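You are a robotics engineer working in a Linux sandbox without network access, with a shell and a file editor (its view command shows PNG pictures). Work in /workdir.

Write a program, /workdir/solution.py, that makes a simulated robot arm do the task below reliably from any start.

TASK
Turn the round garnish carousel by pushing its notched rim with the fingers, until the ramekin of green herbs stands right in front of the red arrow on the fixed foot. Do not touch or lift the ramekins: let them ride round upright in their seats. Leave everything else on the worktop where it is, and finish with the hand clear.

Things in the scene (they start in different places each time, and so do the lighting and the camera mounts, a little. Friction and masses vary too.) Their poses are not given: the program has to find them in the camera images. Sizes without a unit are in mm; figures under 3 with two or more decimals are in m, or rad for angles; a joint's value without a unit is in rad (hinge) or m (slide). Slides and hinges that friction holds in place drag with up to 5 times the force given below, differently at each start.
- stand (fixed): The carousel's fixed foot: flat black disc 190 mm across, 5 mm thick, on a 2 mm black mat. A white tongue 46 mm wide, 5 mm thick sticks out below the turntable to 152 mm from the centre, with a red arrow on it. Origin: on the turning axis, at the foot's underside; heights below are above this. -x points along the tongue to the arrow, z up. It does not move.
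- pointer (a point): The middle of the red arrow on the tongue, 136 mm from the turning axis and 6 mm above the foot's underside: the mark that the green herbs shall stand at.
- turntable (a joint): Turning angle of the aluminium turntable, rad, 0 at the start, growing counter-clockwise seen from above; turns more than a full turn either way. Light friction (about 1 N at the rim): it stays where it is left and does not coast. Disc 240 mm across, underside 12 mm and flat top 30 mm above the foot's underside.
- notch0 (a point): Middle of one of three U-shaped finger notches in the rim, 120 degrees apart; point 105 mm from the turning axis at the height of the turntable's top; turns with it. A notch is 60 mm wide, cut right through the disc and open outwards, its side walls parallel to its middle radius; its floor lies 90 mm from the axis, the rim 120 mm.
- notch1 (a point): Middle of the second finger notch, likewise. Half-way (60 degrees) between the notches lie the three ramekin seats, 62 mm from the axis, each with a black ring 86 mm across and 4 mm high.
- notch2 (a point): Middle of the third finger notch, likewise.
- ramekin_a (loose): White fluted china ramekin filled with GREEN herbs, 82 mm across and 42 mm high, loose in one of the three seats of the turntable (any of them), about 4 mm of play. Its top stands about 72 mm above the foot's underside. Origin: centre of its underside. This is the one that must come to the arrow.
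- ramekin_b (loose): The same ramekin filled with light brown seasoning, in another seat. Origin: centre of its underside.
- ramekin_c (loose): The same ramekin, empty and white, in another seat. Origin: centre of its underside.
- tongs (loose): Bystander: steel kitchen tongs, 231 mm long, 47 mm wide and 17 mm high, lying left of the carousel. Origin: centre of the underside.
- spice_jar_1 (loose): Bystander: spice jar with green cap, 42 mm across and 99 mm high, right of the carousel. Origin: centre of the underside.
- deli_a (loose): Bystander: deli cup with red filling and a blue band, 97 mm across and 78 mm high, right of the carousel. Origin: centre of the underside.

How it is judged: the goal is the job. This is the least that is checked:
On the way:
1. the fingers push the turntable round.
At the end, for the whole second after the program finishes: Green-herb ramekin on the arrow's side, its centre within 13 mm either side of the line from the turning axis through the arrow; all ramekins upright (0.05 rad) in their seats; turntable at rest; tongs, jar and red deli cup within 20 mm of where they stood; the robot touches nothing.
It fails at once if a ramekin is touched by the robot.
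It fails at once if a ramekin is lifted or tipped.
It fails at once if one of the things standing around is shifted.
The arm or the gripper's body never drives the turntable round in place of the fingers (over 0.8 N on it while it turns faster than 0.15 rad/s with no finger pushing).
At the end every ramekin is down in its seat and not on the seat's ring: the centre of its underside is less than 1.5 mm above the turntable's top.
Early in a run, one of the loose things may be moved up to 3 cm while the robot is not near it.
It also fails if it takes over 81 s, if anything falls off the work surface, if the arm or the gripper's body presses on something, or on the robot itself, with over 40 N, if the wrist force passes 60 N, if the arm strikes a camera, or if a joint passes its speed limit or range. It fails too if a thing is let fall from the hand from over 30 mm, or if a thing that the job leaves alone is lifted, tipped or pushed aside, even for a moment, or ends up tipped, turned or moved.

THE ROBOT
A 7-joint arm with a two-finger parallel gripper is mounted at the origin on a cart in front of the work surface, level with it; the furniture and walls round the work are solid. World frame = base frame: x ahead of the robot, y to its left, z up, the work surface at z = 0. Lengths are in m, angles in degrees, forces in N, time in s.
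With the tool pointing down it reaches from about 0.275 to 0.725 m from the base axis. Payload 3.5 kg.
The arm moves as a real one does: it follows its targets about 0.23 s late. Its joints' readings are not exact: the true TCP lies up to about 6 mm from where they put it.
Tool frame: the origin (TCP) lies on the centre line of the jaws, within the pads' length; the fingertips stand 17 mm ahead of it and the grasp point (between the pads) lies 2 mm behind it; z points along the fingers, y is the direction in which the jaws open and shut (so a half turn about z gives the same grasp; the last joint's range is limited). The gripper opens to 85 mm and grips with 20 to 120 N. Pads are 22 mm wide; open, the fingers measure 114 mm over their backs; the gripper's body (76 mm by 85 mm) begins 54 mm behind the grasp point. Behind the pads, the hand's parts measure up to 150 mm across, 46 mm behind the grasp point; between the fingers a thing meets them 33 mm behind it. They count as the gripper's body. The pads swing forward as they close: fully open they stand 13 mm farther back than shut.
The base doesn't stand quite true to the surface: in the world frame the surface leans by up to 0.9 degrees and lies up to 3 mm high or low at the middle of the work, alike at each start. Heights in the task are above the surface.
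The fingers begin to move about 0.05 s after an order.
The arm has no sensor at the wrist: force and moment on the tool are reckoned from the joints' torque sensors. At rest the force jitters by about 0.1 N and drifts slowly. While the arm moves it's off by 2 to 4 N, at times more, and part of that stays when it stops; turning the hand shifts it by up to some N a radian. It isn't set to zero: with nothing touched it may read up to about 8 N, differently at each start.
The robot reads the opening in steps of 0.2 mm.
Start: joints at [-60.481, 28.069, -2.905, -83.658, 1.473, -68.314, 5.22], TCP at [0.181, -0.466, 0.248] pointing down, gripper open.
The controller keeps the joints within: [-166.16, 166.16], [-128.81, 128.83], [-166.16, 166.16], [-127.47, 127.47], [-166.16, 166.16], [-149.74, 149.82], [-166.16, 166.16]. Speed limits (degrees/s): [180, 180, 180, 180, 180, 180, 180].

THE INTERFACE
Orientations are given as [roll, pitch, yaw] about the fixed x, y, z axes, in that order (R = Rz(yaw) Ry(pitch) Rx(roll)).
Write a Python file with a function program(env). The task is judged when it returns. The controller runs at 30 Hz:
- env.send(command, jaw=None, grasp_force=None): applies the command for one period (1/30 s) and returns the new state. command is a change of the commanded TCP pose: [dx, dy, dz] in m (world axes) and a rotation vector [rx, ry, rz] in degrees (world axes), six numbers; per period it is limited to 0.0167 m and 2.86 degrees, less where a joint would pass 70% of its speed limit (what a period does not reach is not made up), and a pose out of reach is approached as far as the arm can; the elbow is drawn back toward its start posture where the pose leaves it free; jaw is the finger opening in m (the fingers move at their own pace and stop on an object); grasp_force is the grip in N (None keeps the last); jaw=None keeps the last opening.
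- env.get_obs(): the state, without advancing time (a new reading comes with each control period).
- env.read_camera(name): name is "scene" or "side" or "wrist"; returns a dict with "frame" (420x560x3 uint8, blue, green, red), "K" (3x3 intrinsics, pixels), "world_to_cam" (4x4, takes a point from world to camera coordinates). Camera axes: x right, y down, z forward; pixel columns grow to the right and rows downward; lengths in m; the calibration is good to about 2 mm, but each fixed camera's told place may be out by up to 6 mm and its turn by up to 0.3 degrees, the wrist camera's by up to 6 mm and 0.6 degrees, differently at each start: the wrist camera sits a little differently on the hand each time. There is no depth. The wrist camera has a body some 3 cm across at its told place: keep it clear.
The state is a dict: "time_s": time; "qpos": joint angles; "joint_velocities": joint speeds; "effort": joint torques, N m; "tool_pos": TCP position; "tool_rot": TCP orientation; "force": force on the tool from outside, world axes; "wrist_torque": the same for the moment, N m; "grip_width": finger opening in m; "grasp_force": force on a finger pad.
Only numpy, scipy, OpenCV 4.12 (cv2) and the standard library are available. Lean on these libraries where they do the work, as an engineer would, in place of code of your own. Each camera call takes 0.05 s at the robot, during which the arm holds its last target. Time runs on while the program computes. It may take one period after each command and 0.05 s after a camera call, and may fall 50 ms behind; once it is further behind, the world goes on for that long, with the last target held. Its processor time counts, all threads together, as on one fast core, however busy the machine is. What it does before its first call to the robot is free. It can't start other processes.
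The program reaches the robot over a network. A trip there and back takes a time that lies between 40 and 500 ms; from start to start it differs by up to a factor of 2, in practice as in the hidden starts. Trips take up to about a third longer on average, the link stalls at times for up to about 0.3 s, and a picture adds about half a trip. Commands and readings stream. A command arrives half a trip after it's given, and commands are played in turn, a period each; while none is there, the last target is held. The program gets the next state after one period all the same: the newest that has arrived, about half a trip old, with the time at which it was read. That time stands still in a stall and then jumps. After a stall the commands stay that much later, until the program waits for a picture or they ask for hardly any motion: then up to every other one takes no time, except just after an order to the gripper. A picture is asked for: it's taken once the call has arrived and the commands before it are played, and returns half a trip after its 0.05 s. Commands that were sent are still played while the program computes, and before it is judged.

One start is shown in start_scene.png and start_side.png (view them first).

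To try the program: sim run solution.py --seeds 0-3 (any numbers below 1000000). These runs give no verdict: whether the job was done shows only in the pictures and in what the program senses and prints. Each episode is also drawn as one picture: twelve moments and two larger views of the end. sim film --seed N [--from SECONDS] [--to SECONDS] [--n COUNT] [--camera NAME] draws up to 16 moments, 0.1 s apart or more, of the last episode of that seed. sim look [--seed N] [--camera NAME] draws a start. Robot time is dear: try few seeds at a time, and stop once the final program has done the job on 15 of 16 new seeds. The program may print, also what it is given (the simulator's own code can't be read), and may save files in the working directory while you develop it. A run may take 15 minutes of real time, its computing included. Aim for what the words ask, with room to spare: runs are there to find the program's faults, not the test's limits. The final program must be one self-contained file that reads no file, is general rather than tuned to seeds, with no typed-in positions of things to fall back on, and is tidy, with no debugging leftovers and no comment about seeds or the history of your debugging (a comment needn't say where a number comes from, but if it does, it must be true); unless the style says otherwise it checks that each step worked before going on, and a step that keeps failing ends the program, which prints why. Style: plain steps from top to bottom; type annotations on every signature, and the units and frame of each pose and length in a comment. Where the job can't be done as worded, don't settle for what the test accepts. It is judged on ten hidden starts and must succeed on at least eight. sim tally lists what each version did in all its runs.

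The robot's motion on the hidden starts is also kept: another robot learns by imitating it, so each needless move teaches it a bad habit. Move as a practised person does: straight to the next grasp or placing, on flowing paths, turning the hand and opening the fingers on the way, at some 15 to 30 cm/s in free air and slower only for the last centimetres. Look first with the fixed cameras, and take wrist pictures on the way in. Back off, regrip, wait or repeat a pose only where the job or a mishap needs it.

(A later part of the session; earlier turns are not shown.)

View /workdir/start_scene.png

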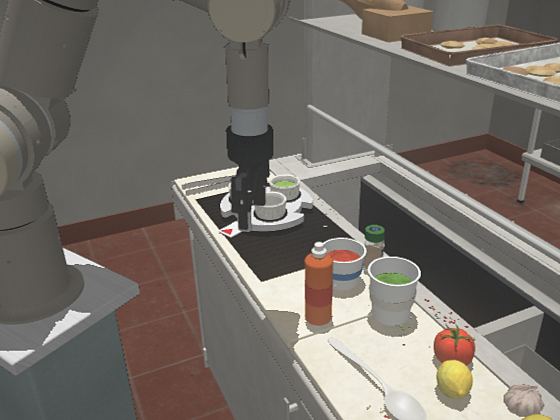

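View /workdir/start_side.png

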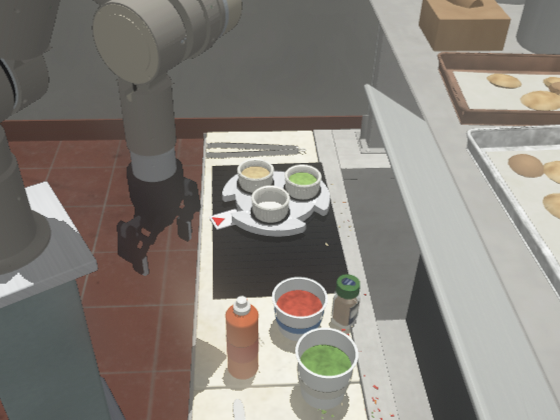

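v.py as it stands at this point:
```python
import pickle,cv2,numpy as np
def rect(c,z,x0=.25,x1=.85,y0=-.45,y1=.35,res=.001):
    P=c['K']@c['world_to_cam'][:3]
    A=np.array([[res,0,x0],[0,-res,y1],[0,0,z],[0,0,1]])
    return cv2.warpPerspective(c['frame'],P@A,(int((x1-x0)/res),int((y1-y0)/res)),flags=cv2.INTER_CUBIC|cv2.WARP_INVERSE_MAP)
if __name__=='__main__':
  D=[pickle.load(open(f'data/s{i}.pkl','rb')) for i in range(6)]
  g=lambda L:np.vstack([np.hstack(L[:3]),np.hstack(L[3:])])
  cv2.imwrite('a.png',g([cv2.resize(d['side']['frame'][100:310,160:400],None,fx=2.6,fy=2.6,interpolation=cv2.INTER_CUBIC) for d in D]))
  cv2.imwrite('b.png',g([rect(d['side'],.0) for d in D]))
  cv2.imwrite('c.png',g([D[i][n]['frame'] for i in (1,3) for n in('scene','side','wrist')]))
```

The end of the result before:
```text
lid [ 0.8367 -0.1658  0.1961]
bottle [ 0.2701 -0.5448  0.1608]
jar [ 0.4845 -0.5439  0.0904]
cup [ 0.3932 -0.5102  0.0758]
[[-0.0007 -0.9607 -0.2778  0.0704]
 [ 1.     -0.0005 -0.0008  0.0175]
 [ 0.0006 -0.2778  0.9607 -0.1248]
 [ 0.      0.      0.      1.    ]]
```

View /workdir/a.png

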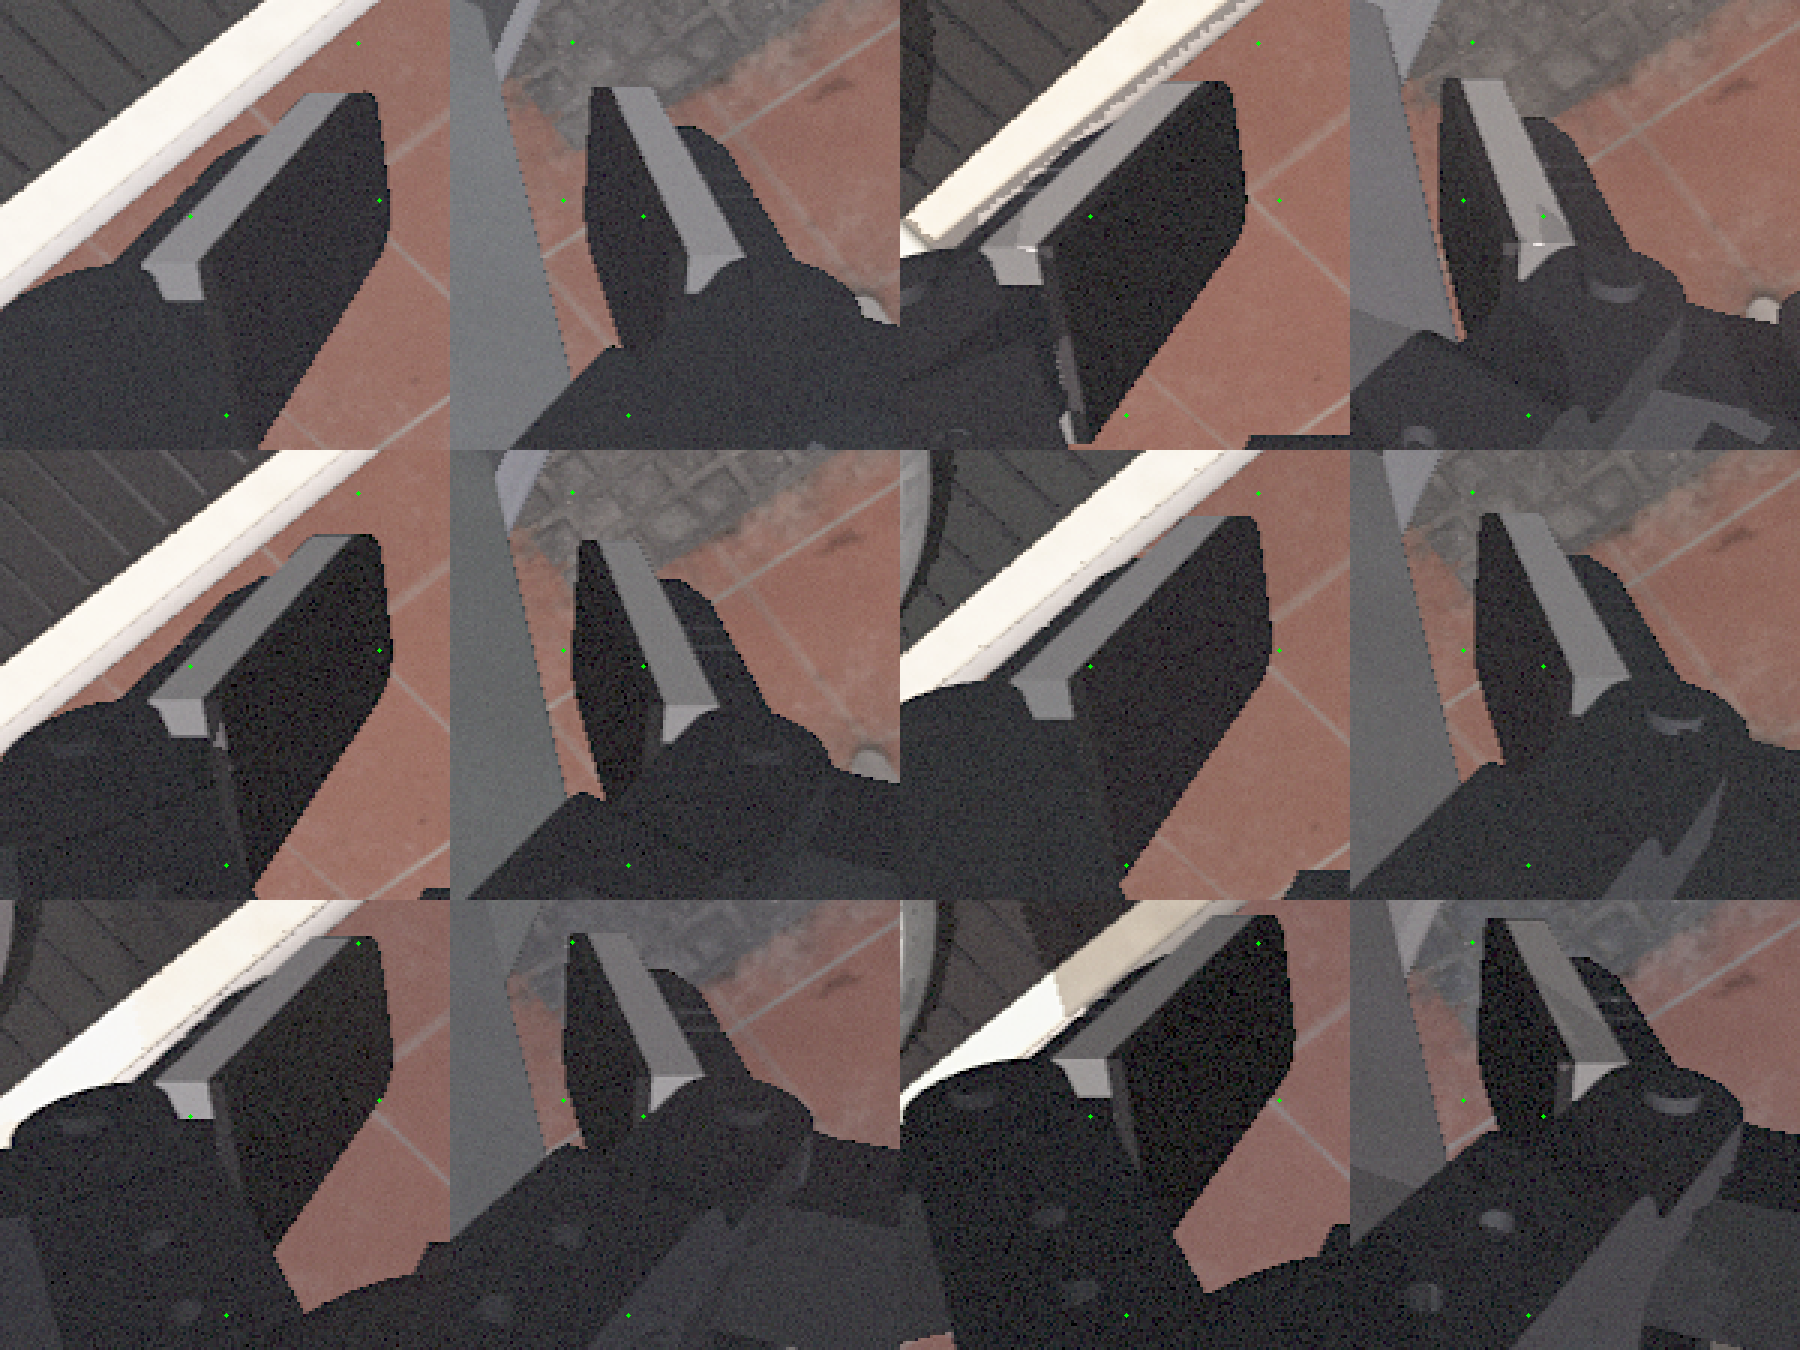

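```bash
cd /workdir; cat > solution.py <<'E'
"""Turn the garnish carousel until the green herbs stand at the red arrow.

The side camera finds the carousel. The shut fingers come down into a rim notch, guided by one
wrist picture on the way in, push its wall round in one arc and lift out. A last wrist picture
checks the result.

Lengths are in m, angles in rad and times in s. Poses are in the world (base) frame unless a
comment says otherwise. A bearing is an angle about the vertical, counter-clockwise from +x.
"""
from dataclasses import dataclass
from itertools import product
from typing import Any, Callable

import cv2
import numpy as np
from scipy.ndimage import map_coordinates, uniform_filter1d
from scipy.optimize import least_squares
from scipy.spatial.transform import Rotation

# The carousel, m: radii from its axis, heights above the foot's underside.
FOOT_Z = 0.002  # world height of the foot's underside, on its mat
DISC_RADIUS, DISC_BOTTOM, DISC_TOP = 0.120, 0.012, 0.030
NOTCH_FLOOR, NOTCH_HALF_WIDTH = 0.090, 0.030
SEAT_RADIUS, RAMEKIN_RADIUS, RAMEKIN_TOP = 0.062, 0.041, 0.072
HERB_HEIGHT = 0.064
ARROW_RADIUS, ARROW_HEIGHT = 0.136, 0.006
SEATS = np.radians([0.0, 120.0, -120.0])  # bearings from the herbs' seat
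NOTCHES = np.radians([60.0, 180.0, -60.0])  # likewise

# The hand, m, in the tool frame.
TIP_SHUT, TIP_OPEN = 0.017, 0.004  # z of the fingertips
PAD_HALF_WIDTH = 0.011  # along x
PAD_RUBBER = 0.0013  # thickness of a pad's black facing, along y
FINGER_THICKNESS = 0.0145  # from a pad's face to where its back meets the notch wall, along y

# The push: places of the TCP, m from the carousel's axis and above the foot's underside.
PUSH_RADIUS = 0.110
PUSH_HEIGHT = 0.018 + TIP_SHUT
ENTRY_HEIGHT = DISC_TOP + TIP_SHUT + 0.012
HOVER_HEIGHT = 0.150
SLACK = NOTCH_HALF_WIDTH - FINGER_THICKNESS  # sideways travel from mid-notch to the wall
RELEASE = 0.004  # the fingers leave the wall by this much as they rise
GOAL_TOLERANCE = 0.006  # herbs' centre from the line through the axis and the arrow
MAX_TRIES = 3

PERIOD = 1 / 30  # s
FREE_SPEED, NEAR_SPEED = 0.25, 0.07  # m/s
YAW_SPEED, PUSH_SPEED = np.radians(78.0), np.radians(68.0)  # rad/s
BLEND = 7  # periods; width of the filter that rounds a path's corners
FORCE_LIMIT = 25.0  # N of change in the tool force that means the hand is blocked

Array = np.ndarray
Edges = tuple[Array, Array]  # world points on bright/dark edges; unit vectors to the dark side


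class StepFailed(Exception):
    """A step did not work; the text says why."""


@dataclass
class View:
    """One picture and its calibration."""
    hsv: Array
    shade: Array  # log brightness, so that edges weigh the same in light and in shadow
    projection: Array  # 3x4, world (m) to pixels
    eye: Array  # camera centre, world, m


@dataclass
class Carousel:
    """Where the carousel stands and how it is turned."""
    centre: Array  # on the axis at the foot's underside, world, m
    bearing: float  # of the herbs' seat, rad


# ---------------------------------------------------------------- geometry

def wrap(angle: Array | float) -> Array | float:
    """The same angle within [-pi, pi)."""
    return (angle + np.pi) % (2 * np.pi) - np.pi


def bearing_of(vector: Array) -> float:
    """Bearing (rad) of a world vector."""
    return float(np.arctan2(vector[1], vector[0]))


def polar(bearing: Array | float, out: Array | float, across: Array | float = 0.0,
          up: Array | float = 0.0) -> Array:
    """World vectors (m) that go out along a bearing, across to the left of it, and up."""
    cos, sin = np.cos(bearing), np.sin(bearing)
    return np.stack(np.broadcast_arrays(out * cos - across * sin, out * sin + across * cos, up), -1)


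def project(view: View, points: Array) -> Array:
    """Pixels (column, row) of world points (m)."""
    pixels = points @ view.projection[:, :3].T + view.projection[:, 3]
    return pixels[..., :2] / pixels[..., 2:]


def unproject(view: View, pixels: Array, z: float) -> Array:
    """World points (m) where the pixels' rays meet the level plane at world height z (m)."""
    rays = np.c_[pixels, np.ones(len(pixels))] @ np.linalg.inv(view.projection[:, :3]).T
    return view.eye + rays * (z - view.eye[2]) / rays[:, 2:]


# ---------------------------------------------------------------- seeing

def look(env: Any, camera: str, mount_error: Array | float = 0.0) -> View:
    """Take a picture. mount_error is the camera's true place less its told one (camera axes, m)."""
    shot = env.read_camera(camera)
    rotation = shot["world_to_cam"][:3, :3]
    shift = shot["world_to_cam"][:3, 3] - mount_error
    hsv = cv2.cvtColor(shot["frame"], cv2.COLOR_BGR2HSV)
    shade = cv2.GaussianBlur(np.log(hsv[..., 2].astype(np.float32) + 20), (0, 0), 0.7)
    return View(hsv, shade, shot["K"] @ np.c_[rotation, shift], -rotation.T @ shift, rotation)


def shade_profiles(view: View, edges: Edges, steps: Array) -> tuple[Array, Array, Array]:
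    """Edge points' pixels, their image normals, and the shade at steps (pixels) along those."""
    points, tangents, to_dark = edges
    pixels = project(view, points)
    normals = (project(view, points + 1e-4 * tangents) - pixels)[:, ::-1] * [1, -1]
    side = np.sum(normals * (project(view, points + 1e-4 * to_dark) - pixels), axis=1)
    normals *= (np.sign(side) / np.linalg.norm(normals, axis=1))[:, None]
    probes = pixels[:, None] + steps[:, None] * normals[:, None]
    shade = map_coordinates(view.shade, [probes[..., 1], probes[..., 0]], order=1, cval=np.nan)
    return pixels, normals, shade


def edge_score(view: View, edges: Edges) -> float:
    """How well the edges fall on steps from bright to dark; 1 at best."""
    shade = shade_profiles(view, edges, np.array([-2.5, 2.5]))[2]
    return float(np.clip(np.nan_to_num(shade[:, 0] - shade[:, 1]), -1, 1).mean())


def fit_edges(view: View, model: Callable[[Array], Edges], guess: Array, spread: Array,
              reaches: tuple[float, ...]) -> tuple[Array, float]:
    """Fit a model's parameters to the picture, seeking edges within ever smaller reaches (pixels).

    spread is how far each parameter may plausibly lie from the guess. Returns the parameters
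    and the share of the model's points in the picture that lie on an edge.
    """
    params, share = guess, 0.0
    for reach in reaches:
        steps = np.arange(-reach - 1, reach + 1.1, 0.25)
        pixels, normals, shade = shade_profiles(view, model(params), steps)
        drop = np.nan_to_num(shade[:, :-8] - shade[:, 8:])
        found = drop.max(axis=1) > 0.3
        targets = pixels + steps[4:-4][drop.argmax(axis=1), None] * normals

        def misfit(trial: Array) -> Array:
            gaps = np.sum((project(view, model(trial)[0]) - targets) * normals, axis=1)
            return np.r_[gaps[found], (trial - guess) / spread]

        fit = least_squares(misfit, params, x_scale=spread, loss="cauchy", f_scale=reach / 4,
                            ftol=1e-4, max_nfev=12)
        params = fit.x
        in_picture = np.isfinite(shade).all(axis=1).sum()
        share = float(np.sum(np.abs(fit.fun[:-len(guess)]) < 1.5) / max(in_picture, 30))
    return params, share


def pad_edges(state: dict) -> Edges:
    """Outline of the open fingers' black pad faces, in the world frame."""
    rows = []  # point (m), tangent and way into the pad, all in the tool frame
    for side in (-1, 1):
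        y = side * state["grip_width"] / 2
        for along in np.linspace(-1, 1, 12):
            z = TIP_OPEN - 0.013 + 0.009 * along
            rows.append([(PAD_HALF_WIDTH, y + side * PAD_RUBBER, z), (0, 0, 1), (-1, 0, 0)])
            rows.append([(-PAD_HALF_WIDTH, y, z), (0, 0, 1), (1, 0, 0)])
            rows.append([(0.7 * PAD_HALF_WIDTH * along, y, TIP_OPEN), (1, 0, 0), (0, 0, -1)])
    tool = Rotation.from_euler("xyz", state["tool_rot"], degrees=True).as_matrix()
    points, tangents, to_dark = np.swapaxes(rows, 0, 1) @ tool.T
    return points + state["tool_pos"], tangents, to_dark


def measure_mount_error(env: Any) -> Array:
    """The wrist camera's offset from its told place (camera axes, m), from the open pads."""
    view = look(env, "wrist")
    points, tangents, to_dark = pad_edges(env.get_obs())

    def model(error: Array) -> Edges:
        return points - error @ view.axes, tangents, to_dark

    grid = np.arange(-0.008, 0.0081, 0.001)
    guess = max((np.array([x, y, 0.0]) for x, y in product(grid, grid)),
                key=lambda error: edge_score(view, model(error)))
    error, share = fit_edges(view, model, guess, np.full(3, 0.004), (6, 4, 2))
    if share < 0.6 or np.linalg.norm(error) > 0.012:
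        print("The pads were not seen clearly: using the wrist camera's told place.")
        return np.zeros(3)
    return error


def disc_outline() -> tuple[Array, Array]:
    """Points (m) and outward normals of the notched rim, in the turntable's frame (herbs on +x)."""
    mouth = np.arcsin(NOTCH_HALF_WIDTH / DISC_RADIUS)
    wall = np.linspace(NOTCH_FLOOR + 0.002, DISC_RADIUS * np.cos(mouth) - 0.003, 8)
    points, normals = [], []
    for notch in NOTCHES:
        arc = notch + np.linspace(mouth + 0.03, 2 * np.pi / 3 - mouth - 0.03, 40)
        points.append(polar(arc, DISC_RADIUS))
        normals.append(polar(arc, 1.0))
        for side in (-1, 1):
            points.append(polar(notch, wall, side * NOTCH_HALF_WIDTH))
            normals.append(polar(notch, np.zeros_like(wall), -side))
    return np.vstack(points), np.vstack(normals)


RIM_POINTS, RIM_NORMALS = disc_outline()


def sight_is_free(eye: Array, points: Array) -> Array:
    """Which lines of sight through the points miss disc and ramekins (turntable's frame, m)."""
    def at_heights(low: float, high: float) -> Array:
        heights = np.linspace(low, high, 4)[:, None, None]
        return (eye + (points - eye) * (heights - eye[2]) / (points[:, 2:] - eye[2]))[..., :2]

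    low = at_heights(DISC_BOTTOM, DISC_TOP)
    in_notch = ((low @ polar(NOTCHES, 1.0)[:, :2].T > NOTCH_FLOOR)
                & (np.abs(low @ polar(NOTCHES, 0.0, 1.0)[:, :2].T) < NOTCH_HALF_WIDTH))
    in_disc = (np.linalg.norm(low, axis=-1) < DISC_RADIUS) & ~in_notch.any(axis=-1)
    from_seats = at_heights(DISC_TOP, RAMEKIN_TOP)[:, :, None] - polar(SEATS, SEAT_RADIUS)[:, :2]
    in_ramekin = (np.linalg.norm(from_seats, axis=-1) < RAMEKIN_RADIUS + 0.004).any(axis=-1)
    return ~(in_disc | in_ramekin).any(axis=0)


def silhouette_model(view: View, near: Carousel) -> Callable[[Array], Edges]:
    """The rim's silhouette as a function of [x, y, z (world, m), bearing], about a given pose."""
    eye = polar(-near.bearing, *(view.eye - near.centre))  # turntable's frame
    faces_eye = np.sum((eye - RIM_POINTS) * RIM_NORMALS, axis=1) > 0
    points = np.c_[RIM_POINTS[:, :2], np.where(faces_eye, DISC_BOTTOM, DISC_TOP)]
    seen = sight_is_free(eye, points + 0.004 * RIM_NORMALS)
    points, normals = points[seen].T, RIM_NORMALS[seen].T

    def model(pose: Array) -> Edges:
        return (pose[:3] + polar(pose[3], *points), polar(pose[3] + np.pi / 2, *normals),
                polar(pose[3], *normals))

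    return model


def fit_carousel(view: View, guess: Carousel, height_spread: float,
                 reaches: tuple[float, ...]) -> tuple[Carousel, float]:
    """Refine the pose on the rim; its height is known to height_spread (m). Also the share fitted."""
    pose, share = fit_edges(view, silhouette_model(view, guess), np.r_[guess.centre, guess.bearing],
                            np.array([0.01, 0.01, height_spread, 0.1]), reaches)
    return Carousel(pose[:3], float(pose[3])), share


def colour_patches(view: View, hue: int, hue_range: int, saturation: int, z: float) -> list[Array]:
    """Convex outlines (world x, y, m) of the patches of a colour, taken to lie at height z (m)."""
    hue_gap = np.abs((view.hsv[..., 0].astype(np.int16) - hue + 90) % 180 - 90)
    mask = (hue_gap <= hue_range) & (view.hsv[..., 1] > saturation) & (view.hsv[..., 2] > 60)
    contours, _ = cv2.findContours(mask.astype(np.uint8), cv2.RETR_EXTERNAL, cv2.CHAIN_APPROX_SIMPLE)
    return [unproject(view, cv2.convexHull(contour)[:, 0], z)[:, :2].astype(np.float32)
            for contour in contours if cv2.contourArea(contour) > 8]


def centroid(patch: Array) -> Array:
    """Middle (world x, y, m) of an outline."""
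    moments = cv2.moments(patch)
    return np.array([moments["m10"], moments["m01"]]) / moments["m00"]


def herb_patches(view: View, foot_z: float) -> list[Array]:
    """Outlines (world x, y, m) of the green patches that are the size of a ramekin's filling."""
    return [patch for patch in colour_patches(view, 48, 16, 70, foot_z + HERB_HEIGHT)
            if 0.2 < cv2.contourArea(patch) / (np.pi * RAMEKIN_RADIUS ** 2) < 1.1]


def find_carousel(view: View) -> Carousel | None:
    """Search round each green patch for the notched disc that carries it."""
    guesses = [Carousel(np.r_[centroid(patch), FOOT_Z] - polar(bearing, SEAT_RADIUS), bearing)
               for patch in herb_patches(view, FOOT_Z) for bearing in np.radians(range(0, 360, 4))]
    guesses.sort(key=lambda guess: -edge_score(
        view, silhouette_model(view, guess)(np.r_[guess.centre, guess.bearing])))
    for guess in guesses[:4]:
        carousel, share = fit_carousel(view, guess, 1e-4, (5, 3, 2))
        if share > 0.6:
            return carousel
    return None


def find_arrow(view: View, carousel: Carousel) -> float | None:
    """Bearing (rad) of the red arrow from the carousel's axis, if it is in sight."""
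    patches = colour_patches(view, 0, 5, 130, carousel.centre[2] + ARROW_HEIGHT)
    for patch in sorted(patches, key=cv2.contourArea, reverse=True):
        offset = centroid(patch) - carousel.centre[:2]
        arrow_sized = 0.8e-4 < cv2.contourArea(patch) < 6e-4  # m^2
        if arrow_sized and abs(np.linalg.norm(offset) - ARROW_RADIUS) < 0.018:
            return bearing_of(offset)
    return None


def survey(env: Any) -> tuple[Carousel, float]:
    """The carousel and the arrow's bearing (rad), from the fixed cameras."""
    carousel = None
    for camera in ("side", "scene") * MAX_TRIES:
        view = look(env, camera)
        carousel = find_carousel(view) or carousel
        arrow = find_arrow(view, carousel) if carousel else None
        if arrow is not None:
            return carousel, arrow
    raise StepFailed(f"the fixed cameras do not show the {'arrow' if carousel else 'carousel'}")


def inspect(env: Any, mount_error: Array, expected: Carousel,
            arrow: float) -> tuple[Carousel, float, float]:
    """From above a notch: the carousel, the arrow's bearing and the turn still needed (rad)."""
    for _ in range(MAX_TRIES):
        view = look(env, "wrist", mount_error)
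        carousel, _ = fit_carousel(view, expected, 0.005, (30, 16, 8))
        carousel, share = fit_carousel(view, carousel, 0.005, (4, 2))
        if share > 0.5 and np.linalg.norm(carousel.centre - expected.centre) < 0.03:
            seen_arrow = find_arrow(view, carousel)
            arrow = arrow if seen_arrow is None else seen_arrow
            return carousel, arrow, wrap(arrow - carousel.bearing)
    raise StepFailed("the wrist camera does not show the rim where it should be")


# ---------------------------------------------------------------- moving

class Arm:
    """Streams TCP targets, and keeps the commanded pose (world, m)."""

    def __init__(self, env: Any) -> None:
        state = env.get_obs()
        self.env = env
        self.position = np.array(state["tool_pos"])
        self.rotation = Rotation.from_euler("xyz", state["tool_rot"], degrees=True)

    @property
    def yaw(self) -> float:
        """Bearing (rad) of the tool's x axis, the side that carries the wrist camera."""
        return bearing_of(self.rotation.apply([1, 0, 0]))

    def follow(self, positions: Array, yaws: Array, force_limit: float = FORCE_LIMIT) -> bool:
        """Play one pose a period, fingers shut and pointing down. False if the hand is blocked."""
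        free_force = np.array(self.env.get_obs()["force"])
        for position, yaw in zip(positions, yaws):
            rotation = Rotation.from_euler("xyz", [np.pi, 0.0, yaw])
            twist = (rotation * self.rotation.inv()).as_rotvec(degrees=True)
            state = self.env.send(np.r_[position - self.position, twist], jaw=0.0, grasp_force=40.0)
            self.position, self.rotation = position, rotation
            if np.linalg.norm(state["force"] - free_force) > force_limit:
                return False
        return True


def blend(waypoints: list, durations: list[float]) -> Array:
    """One row a period along straight legs of the given durations (s), with rounded corners."""
    knots = np.r_[0.0, np.cumsum(durations)]
    times = PERIOD * np.arange(1 - BLEND, knots[-1] / PERIOD + BLEND)
    path = np.column_stack([np.interp(times, knots, column) for column in np.transpose(waypoints)])
    for _ in range(2):
        path = uniform_filter1d(path, BLEND, axis=0, mode="nearest")
    return path


def yaw_at(carousel: Carousel, notch: float) -> float:
    """Hand yaw (rad) with the jaws across a notch and the wrist camera towards the axis."""
    ahead = bearing_of(carousel.centre)
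    return ahead + wrap(notch + np.pi - ahead)


def path_to_notch(arm: Arm, carousel: Carousel, notch: float) -> Array:
    """Rows of [x, y, z (world, m), yaw] from the hand straight to above the notch at a bearing."""
    start = np.r_[arm.position, yaw_at(carousel, arm.yaw - np.pi)]
    end = np.r_[carousel.centre + polar(notch, PUSH_RADIUS, up=HOVER_HEIGHT), yaw_at(carousel, notch)]
    duration = max(np.linalg.norm((end - start)[:3]) / FREE_SPEED, abs(end - start)[3] / YAW_SPEED)
    return blend([start, end], [duration])


def choose_notch(arm: Arm, carousel: Carousel, turn: float) -> float:
    """The notch (rad from the herbs) soonest reached whose arc keeps off the far side."""
    near_side = bearing_of(-carousel.centre)
    farthest = np.abs(wrap(carousel.bearing + NOTCHES + turn / 2 - near_side)) + abs(turn) / 2
    allowed = NOTCHES[farthest <= max(farthest.min(), np.radians(110.0))]
    return min(allowed, key=lambda notch: len(path_to_notch(arm, carousel, carousel.bearing + notch)))


def approach(arm: Arm, carousel: Carousel, notch: float) -> None:
    """Go to above the notch at a bearing, turning the hand and shutting the fingers on the way."""
    path = path_to_notch(arm, carousel, notch)
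    if not arm.follow(path[:, :3], path[:, 3]):
        raise StepFailed("the hand met something on its way to the notch")


def push_round(arm: Arm, carousel: Carousel, notch: float, turn: float) -> float:
    """Go down into the notch at a bearing, push it round and lift out. Returns the turn made (rad)."""
    hand = notch + wrap(arm.yaw - np.pi - notch)
    out, across, up = polar(-hand, *(arm.position - carousel.centre))
    wall = np.sign(turn) * SLACK
    off_wall = np.sign(turn) * (SLACK - RELEASE)
    dip_time = (ENTRY_HEIGHT - PUSH_HEIGHT) / NEAR_SPEED
    hover_time = (HOVER_HEIGHT - ENTRY_HEIGHT) / FREE_SPEED
    # Rows: bearing (rad), then the TCP out, across and up (m) from the carousel's centre.
    path = blend([(hand, out, across, up),
                  (notch, PUSH_RADIUS, 0.0, ENTRY_HEIGHT),
                  (notch, PUSH_RADIUS, 0.0, PUSH_HEIGHT),
                  (notch, PUSH_RADIUS, wall, PUSH_HEIGHT),
                  (notch + turn, PUSH_RADIUS, wall, PUSH_HEIGHT),
                  (notch + turn, PUSH_RADIUS, wall, PUSH_HEIGHT),
                  (notch + turn, PUSH_RADIUS, off_wall, ENTRY_HEIGHT),
                  (notch + turn, PUSH_RADIUS, off_wall, HOVER_HEIGHT)],
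                 [hover_time, dip_time, SLACK / NEAR_SPEED, abs(turn) / PUSH_SPEED,
                  BLEND * PERIOD, dip_time, hover_time])
    if arm.follow(carousel.centre + polar(*path.T), path[:, 0] + np.pi):
        return turn
    print("The hand was blocked: lifting out.")
    rise = blend([arm.position, np.r_[arm.position[:2], carousel.centre[2] + HOVER_HEIGHT]],
                 [hover_time])
    arm.follow(rise, np.full(len(rise), arm.yaw), force_limit=np.inf)
    return wrap(arm.yaw - np.pi - notch)


# ---------------------------------------------------------------- the job

def turn_herbs_to_arrow(env: Any) -> None:
    """Do the job, or raise StepFailed."""
    # 1. Look before moving.
    carousel, arrow = survey(env)
    mount_error = measure_mount_error(env)

    # 2. Go to above the handiest notch, and measure again from there.
    arm = Arm(env)
    planned = wrap(arrow - carousel.bearing)
    notch = choose_notch(arm, carousel, planned)
    approach(arm, carousel, carousel.bearing + notch)
    carousel, arrow, turn = inspect(env, mount_error, carousel, arrow)
    turn = planned + wrap(turn - planned)  # near a half turn, keep to the way the notch suits

    # 3. Push round, lift clear and check; push again only if the herbs are not at the arrow.
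    for _ in range(MAX_TRIES):
        carousel.bearing += push_round(arm, carousel, carousel.bearing + notch, turn)
        carousel, arrow, turn = inspect(env, mount_error, carousel, arrow)
        if abs(turn) * SEAT_RADIUS < GOAL_TOLERANCE:
            print(f"Done: the herbs are {1000 * abs(turn) * SEAT_RADIUS:.1f} mm from the arrow's line.")
            return
    raise StepFailed(f"the herbs are still {np.degrees(turn):.0f} degrees off after {MAX_TRIES} pushes")


def program(env: Any) -> None:
    """Entry point."""
    try:
        turn_herbs_to_arrow(env)
    except StepFailed as failure:
        print(f"Stopped: {failure}.")
E
python3 - <<'E'
s=open('solution.py').read()
s=s.replace("    eye: Array  # camera centre, world, m\n","    eye: Array  # camera centre, world, m\n    axes: Array  # rows: the camera's axes in the world frame\n")
s=s.replace("Edges = tuple[Array, Array]  # world points on bright/dark edges; unit vectors to the dark side","Edges = tuple[Array, Array, Array]  # world: points (m) on edges, tangents, ways to the dark side")
open('solution.py','w').write(s)
E
cat > t1.py <<'E'
import pickle,time,cv2,numpy as np, solution as S
np.set_printoptions(precision=4,suppress=True)
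fe=S.fit_edges
def w(*a):
    r=fe(*a);print('    fit',a[2],r);w.last=(a,r);return r
S.fit_edges=w
class E:
    def __init__(s,d):s.d=d
    def read_camera(s,n):return s.d[n]
    def get_obs(s):return s.d['obs']
def draw(f,k):
    a,r=w.last;im=cv2.resize((255*(f/255)**.7).astype('uint8'),None,fx=k,fy=k,interpolation=cv2.INTER_CUBIC)
    for p in S.project(a[0],a[1](r[0])[0]):cv2.circle(im,tuple(int(round(v)) for v in (p+.5)*k-.5),1,(255,0,255),-1)
    return im
L=[]
for i in range(6):
    d=pickle.load(open(f'data/s{i}.pkl','rb'));e=E(d)
    for n in('scene','side'):
        t=time.time();v=S.look(e,n);c=S.find_carousel(v);a=S.find_arrow(v,c) if c else None
        print(i,n,c,a,time.time()-t)
    A=draw(d['side']['frame'],3)[420:780,570:1080]
    t=time.time();print(S.measure_mount_error(e),time.time()-t);im=draw(d['wrist']['frame'],3)
    L.append(np.hstack([A,im[780:1140,200:430],im[780:1140,980:1200]]))
cv2.imwrite('a.png',np.vstack([np.hstack(L[i:i+2]) for i in(0,2,4)]))
E
python3 t1.py
```

View /workdir/a.png

```text
    fit [ 0.3113 -0.6493  0.002   0.    ] (array([ 0.3093, -0.6582,  0.002 , -0.0084]), 0.15384615384615385)
    fit [ 0.3114 -0.6537  0.002   0.0698] (array([ 0.3081, -0.6605,  0.002 ,  0.0401]), 0.15384615384615385)
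    fit [ 0.3119 -0.658   0.002   0.1396] (array([ 0.3085, -0.6585,  0.002 ,  0.1395]), 0.14285714285714285)
    fit [ 0.3114 -0.645   0.002   6.2134] (array([ 0.3066, -0.6648,  0.002 ,  6.2462]), 0.1565217391304348)
0 scene None None 0.1372241973876953
    fit [ 0.5462 -0.218   0.002   1.3265] (array([ 0.5482, -0.2125,  0.002 ,  1.2897]), 0.7478991596638656)
0 side Carousel(centre=array([ 0.5482, -0.2125,  0.002 ]), bearing=1.2897076599806079) 2.785766226759878 0.1147608757019043
    fit [-0.002 -0.003  0.   ] (array([-0.0025, -0.0037,  0.0012]), 0.9861111111111112)
[-0.0025 -0.0037  0.0012] 0.025592803955078125
    fit [ 0.507  -0.2505  0.002   5.6549] (array([ 0.5111, -0.2493,  0.002 ,  5.7108]), 0.6972477064220184)
1 scene Carousel(centre=array([ 0.5111, -0.2493,  0.002 ]), bearing=5.710842320533965) 2.5611622588699716 0.1018533706665039
    fit [ 0.5083 -0.258   0.002   5.6549] (array([ 0.5094, -0.2565,  0.002 ,  5.7171]), 0.9230769230769231)
1 side Carousel(centre=array([ 0.5094, -0.2565,  0.002 ]), bearing=5.717075160968492) 2.5608497270226276 0.10209250450134277
    fit [ 0.003 -0.003  0.   ] (array([ 0.0036, -0.0026,  0.0003]), 1.0)
[ 0.0036 -0.0026  0.0003] 0.022702932357788086
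    fit [ 0.5251 -0.2277  0.002   5.0265] (array([ 0.5312, -0.2237,  0.002 ,  5.0084]), 0.6607142857142857)
2 scene Carousel(centre=array([ 0.5312, -0.2237,  0.002 ]), bearing=5.008379365706625) 2.1819559105436364 0.13251662254333496
    fit [ 0.5351 -0.2245  0.002   5.0265] (array([ 0.5378, -0.221 ,  0.002 ,  5.011 ]), 0.8803418803418803)
2 side Carousel(centre=array([ 0.5378, -0.221 ,  0.002 ]), bearing=5.011047285426545) 2.183019406406062 0.1040341854095459
    fit [-0.001 -0.004  0.   ] (array([-0.0011, -0.0037, -0.0025]), 0.9861111111111112)
[-0.0011 -0.0037 -0.0025] 0.026646852493286133
    fit [ 0.4949 -0.2653  0.002   3.351 ] (array([ 0.4988, -0.2601,  0.002 ,  3.3633]), 0.6754385964912281)
3 scene Carousel(centre=array([ 0.4988, -0.2601,  0.002 ]), bearing=3.3633350488338474) 2.3221664030713463 0.1413121223449707
    fit [ 0.4992 -0.267   0.002   3.4208] (array([ 0.5023, -0.2657,  0.002 ,  3.3699]), 0.9090909090909091)
3 side Carousel(centre=array([ 0.5023, -0.2657,  0.002 ]), bearing=3.369880628493795) 2.320952456333113 0.10336494445800781
    fit [-0.001  0.     0.   ] (array([-0.0006, -0.0003,  0.0025]), 0.9861111111111112)
[-0.0006 -0.0003  0.0025] 0.0226898193359375
    fit [ 0.504  -0.2682  0.002   5.3756] (array([ 0.5097, -0.2647,  0.002 ,  5.4   ]), 0.5789473684210527)
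    fit [ 0.5075 -0.2657  0.002   5.3058] (array([ 0.5096, -0.2644,  0.002 ,  5.4019]), 0.5726495726495726)
    fit [ 0.5111 -0.2634  0.002   5.236 ] (array([ 0.5095, -0.2642,  0.002 ,  5.4027]), 0.5982905982905983)
    fit [ 0.515  -0.2614  0.002   5.1662] (array([ 0.5096, -0.2643,  0.002 ,  5.404 ]), 0.6239316239316239)
4 scene Carousel(centre=array([ 0.5096, -0.2643,  0.002 ]), bearing=5.403954455456865) 2.301500900240907 0.16015934944152832
    fit [ 0.5087 -0.274   0.002   5.3756] (array([ 0.5105, -0.2701,  0.002 ,  5.4117]), 0.7622950819672131)
4 side Carousel(centre=array([ 0.5105, -0.2701,  0.002 ]), bearing=5.411727084724928) 2.2964979324797063 0.10635852813720703
    fit [0.    0.001 0.   ] (array([-0.0006,  0.0022, -0.0041]), 0.9444444444444444)
[-0.0006  0.0022 -0.0041] 0.024951696395874023
    fit [ 0.3116 -0.6422  0.002   6.2134] (array([ 0.3164, -0.6437,  0.002 ,  6.1198]), 0.15384615384615385)
    fit [ 0.3114 -0.6465  0.002   0.    ] (array([ 0.3125, -0.6502,  0.002 , -0.0841]), 0.1440677966101695)
    fit [ 0.3116 -0.6508  0.002   0.0698] (array([ 0.3123, -0.6504,  0.002 ,  0.0707]), 0.20168067226890757)
    fit [ 0.3128 -0.6594  0.002   0.2094] (array([ 0.3119, -0.6499,  0.002 ,  0.2097]), 0.19327731092436976)
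5 scene None None 0.13229703903198242
    fit [ 0.5015 -0.254   0.002   0.9076] (array([ 0.5035, -0.2513,  0.002 ,  0.8977]), 0.8547008547008547)
5 side Carousel(centre=array([ 0.5035, -0.2513,  0.002 ]), bearing=0.8977406123270586) 2.190564211163799 0.09981274604797363
    fit [-0.002  0.005  0.   ] (array([-0.0018,  0.005 , -0.0016]), 0.9305555555555556)
[-0.0018  0.005  -0.0016] 0.02193284034729004
```

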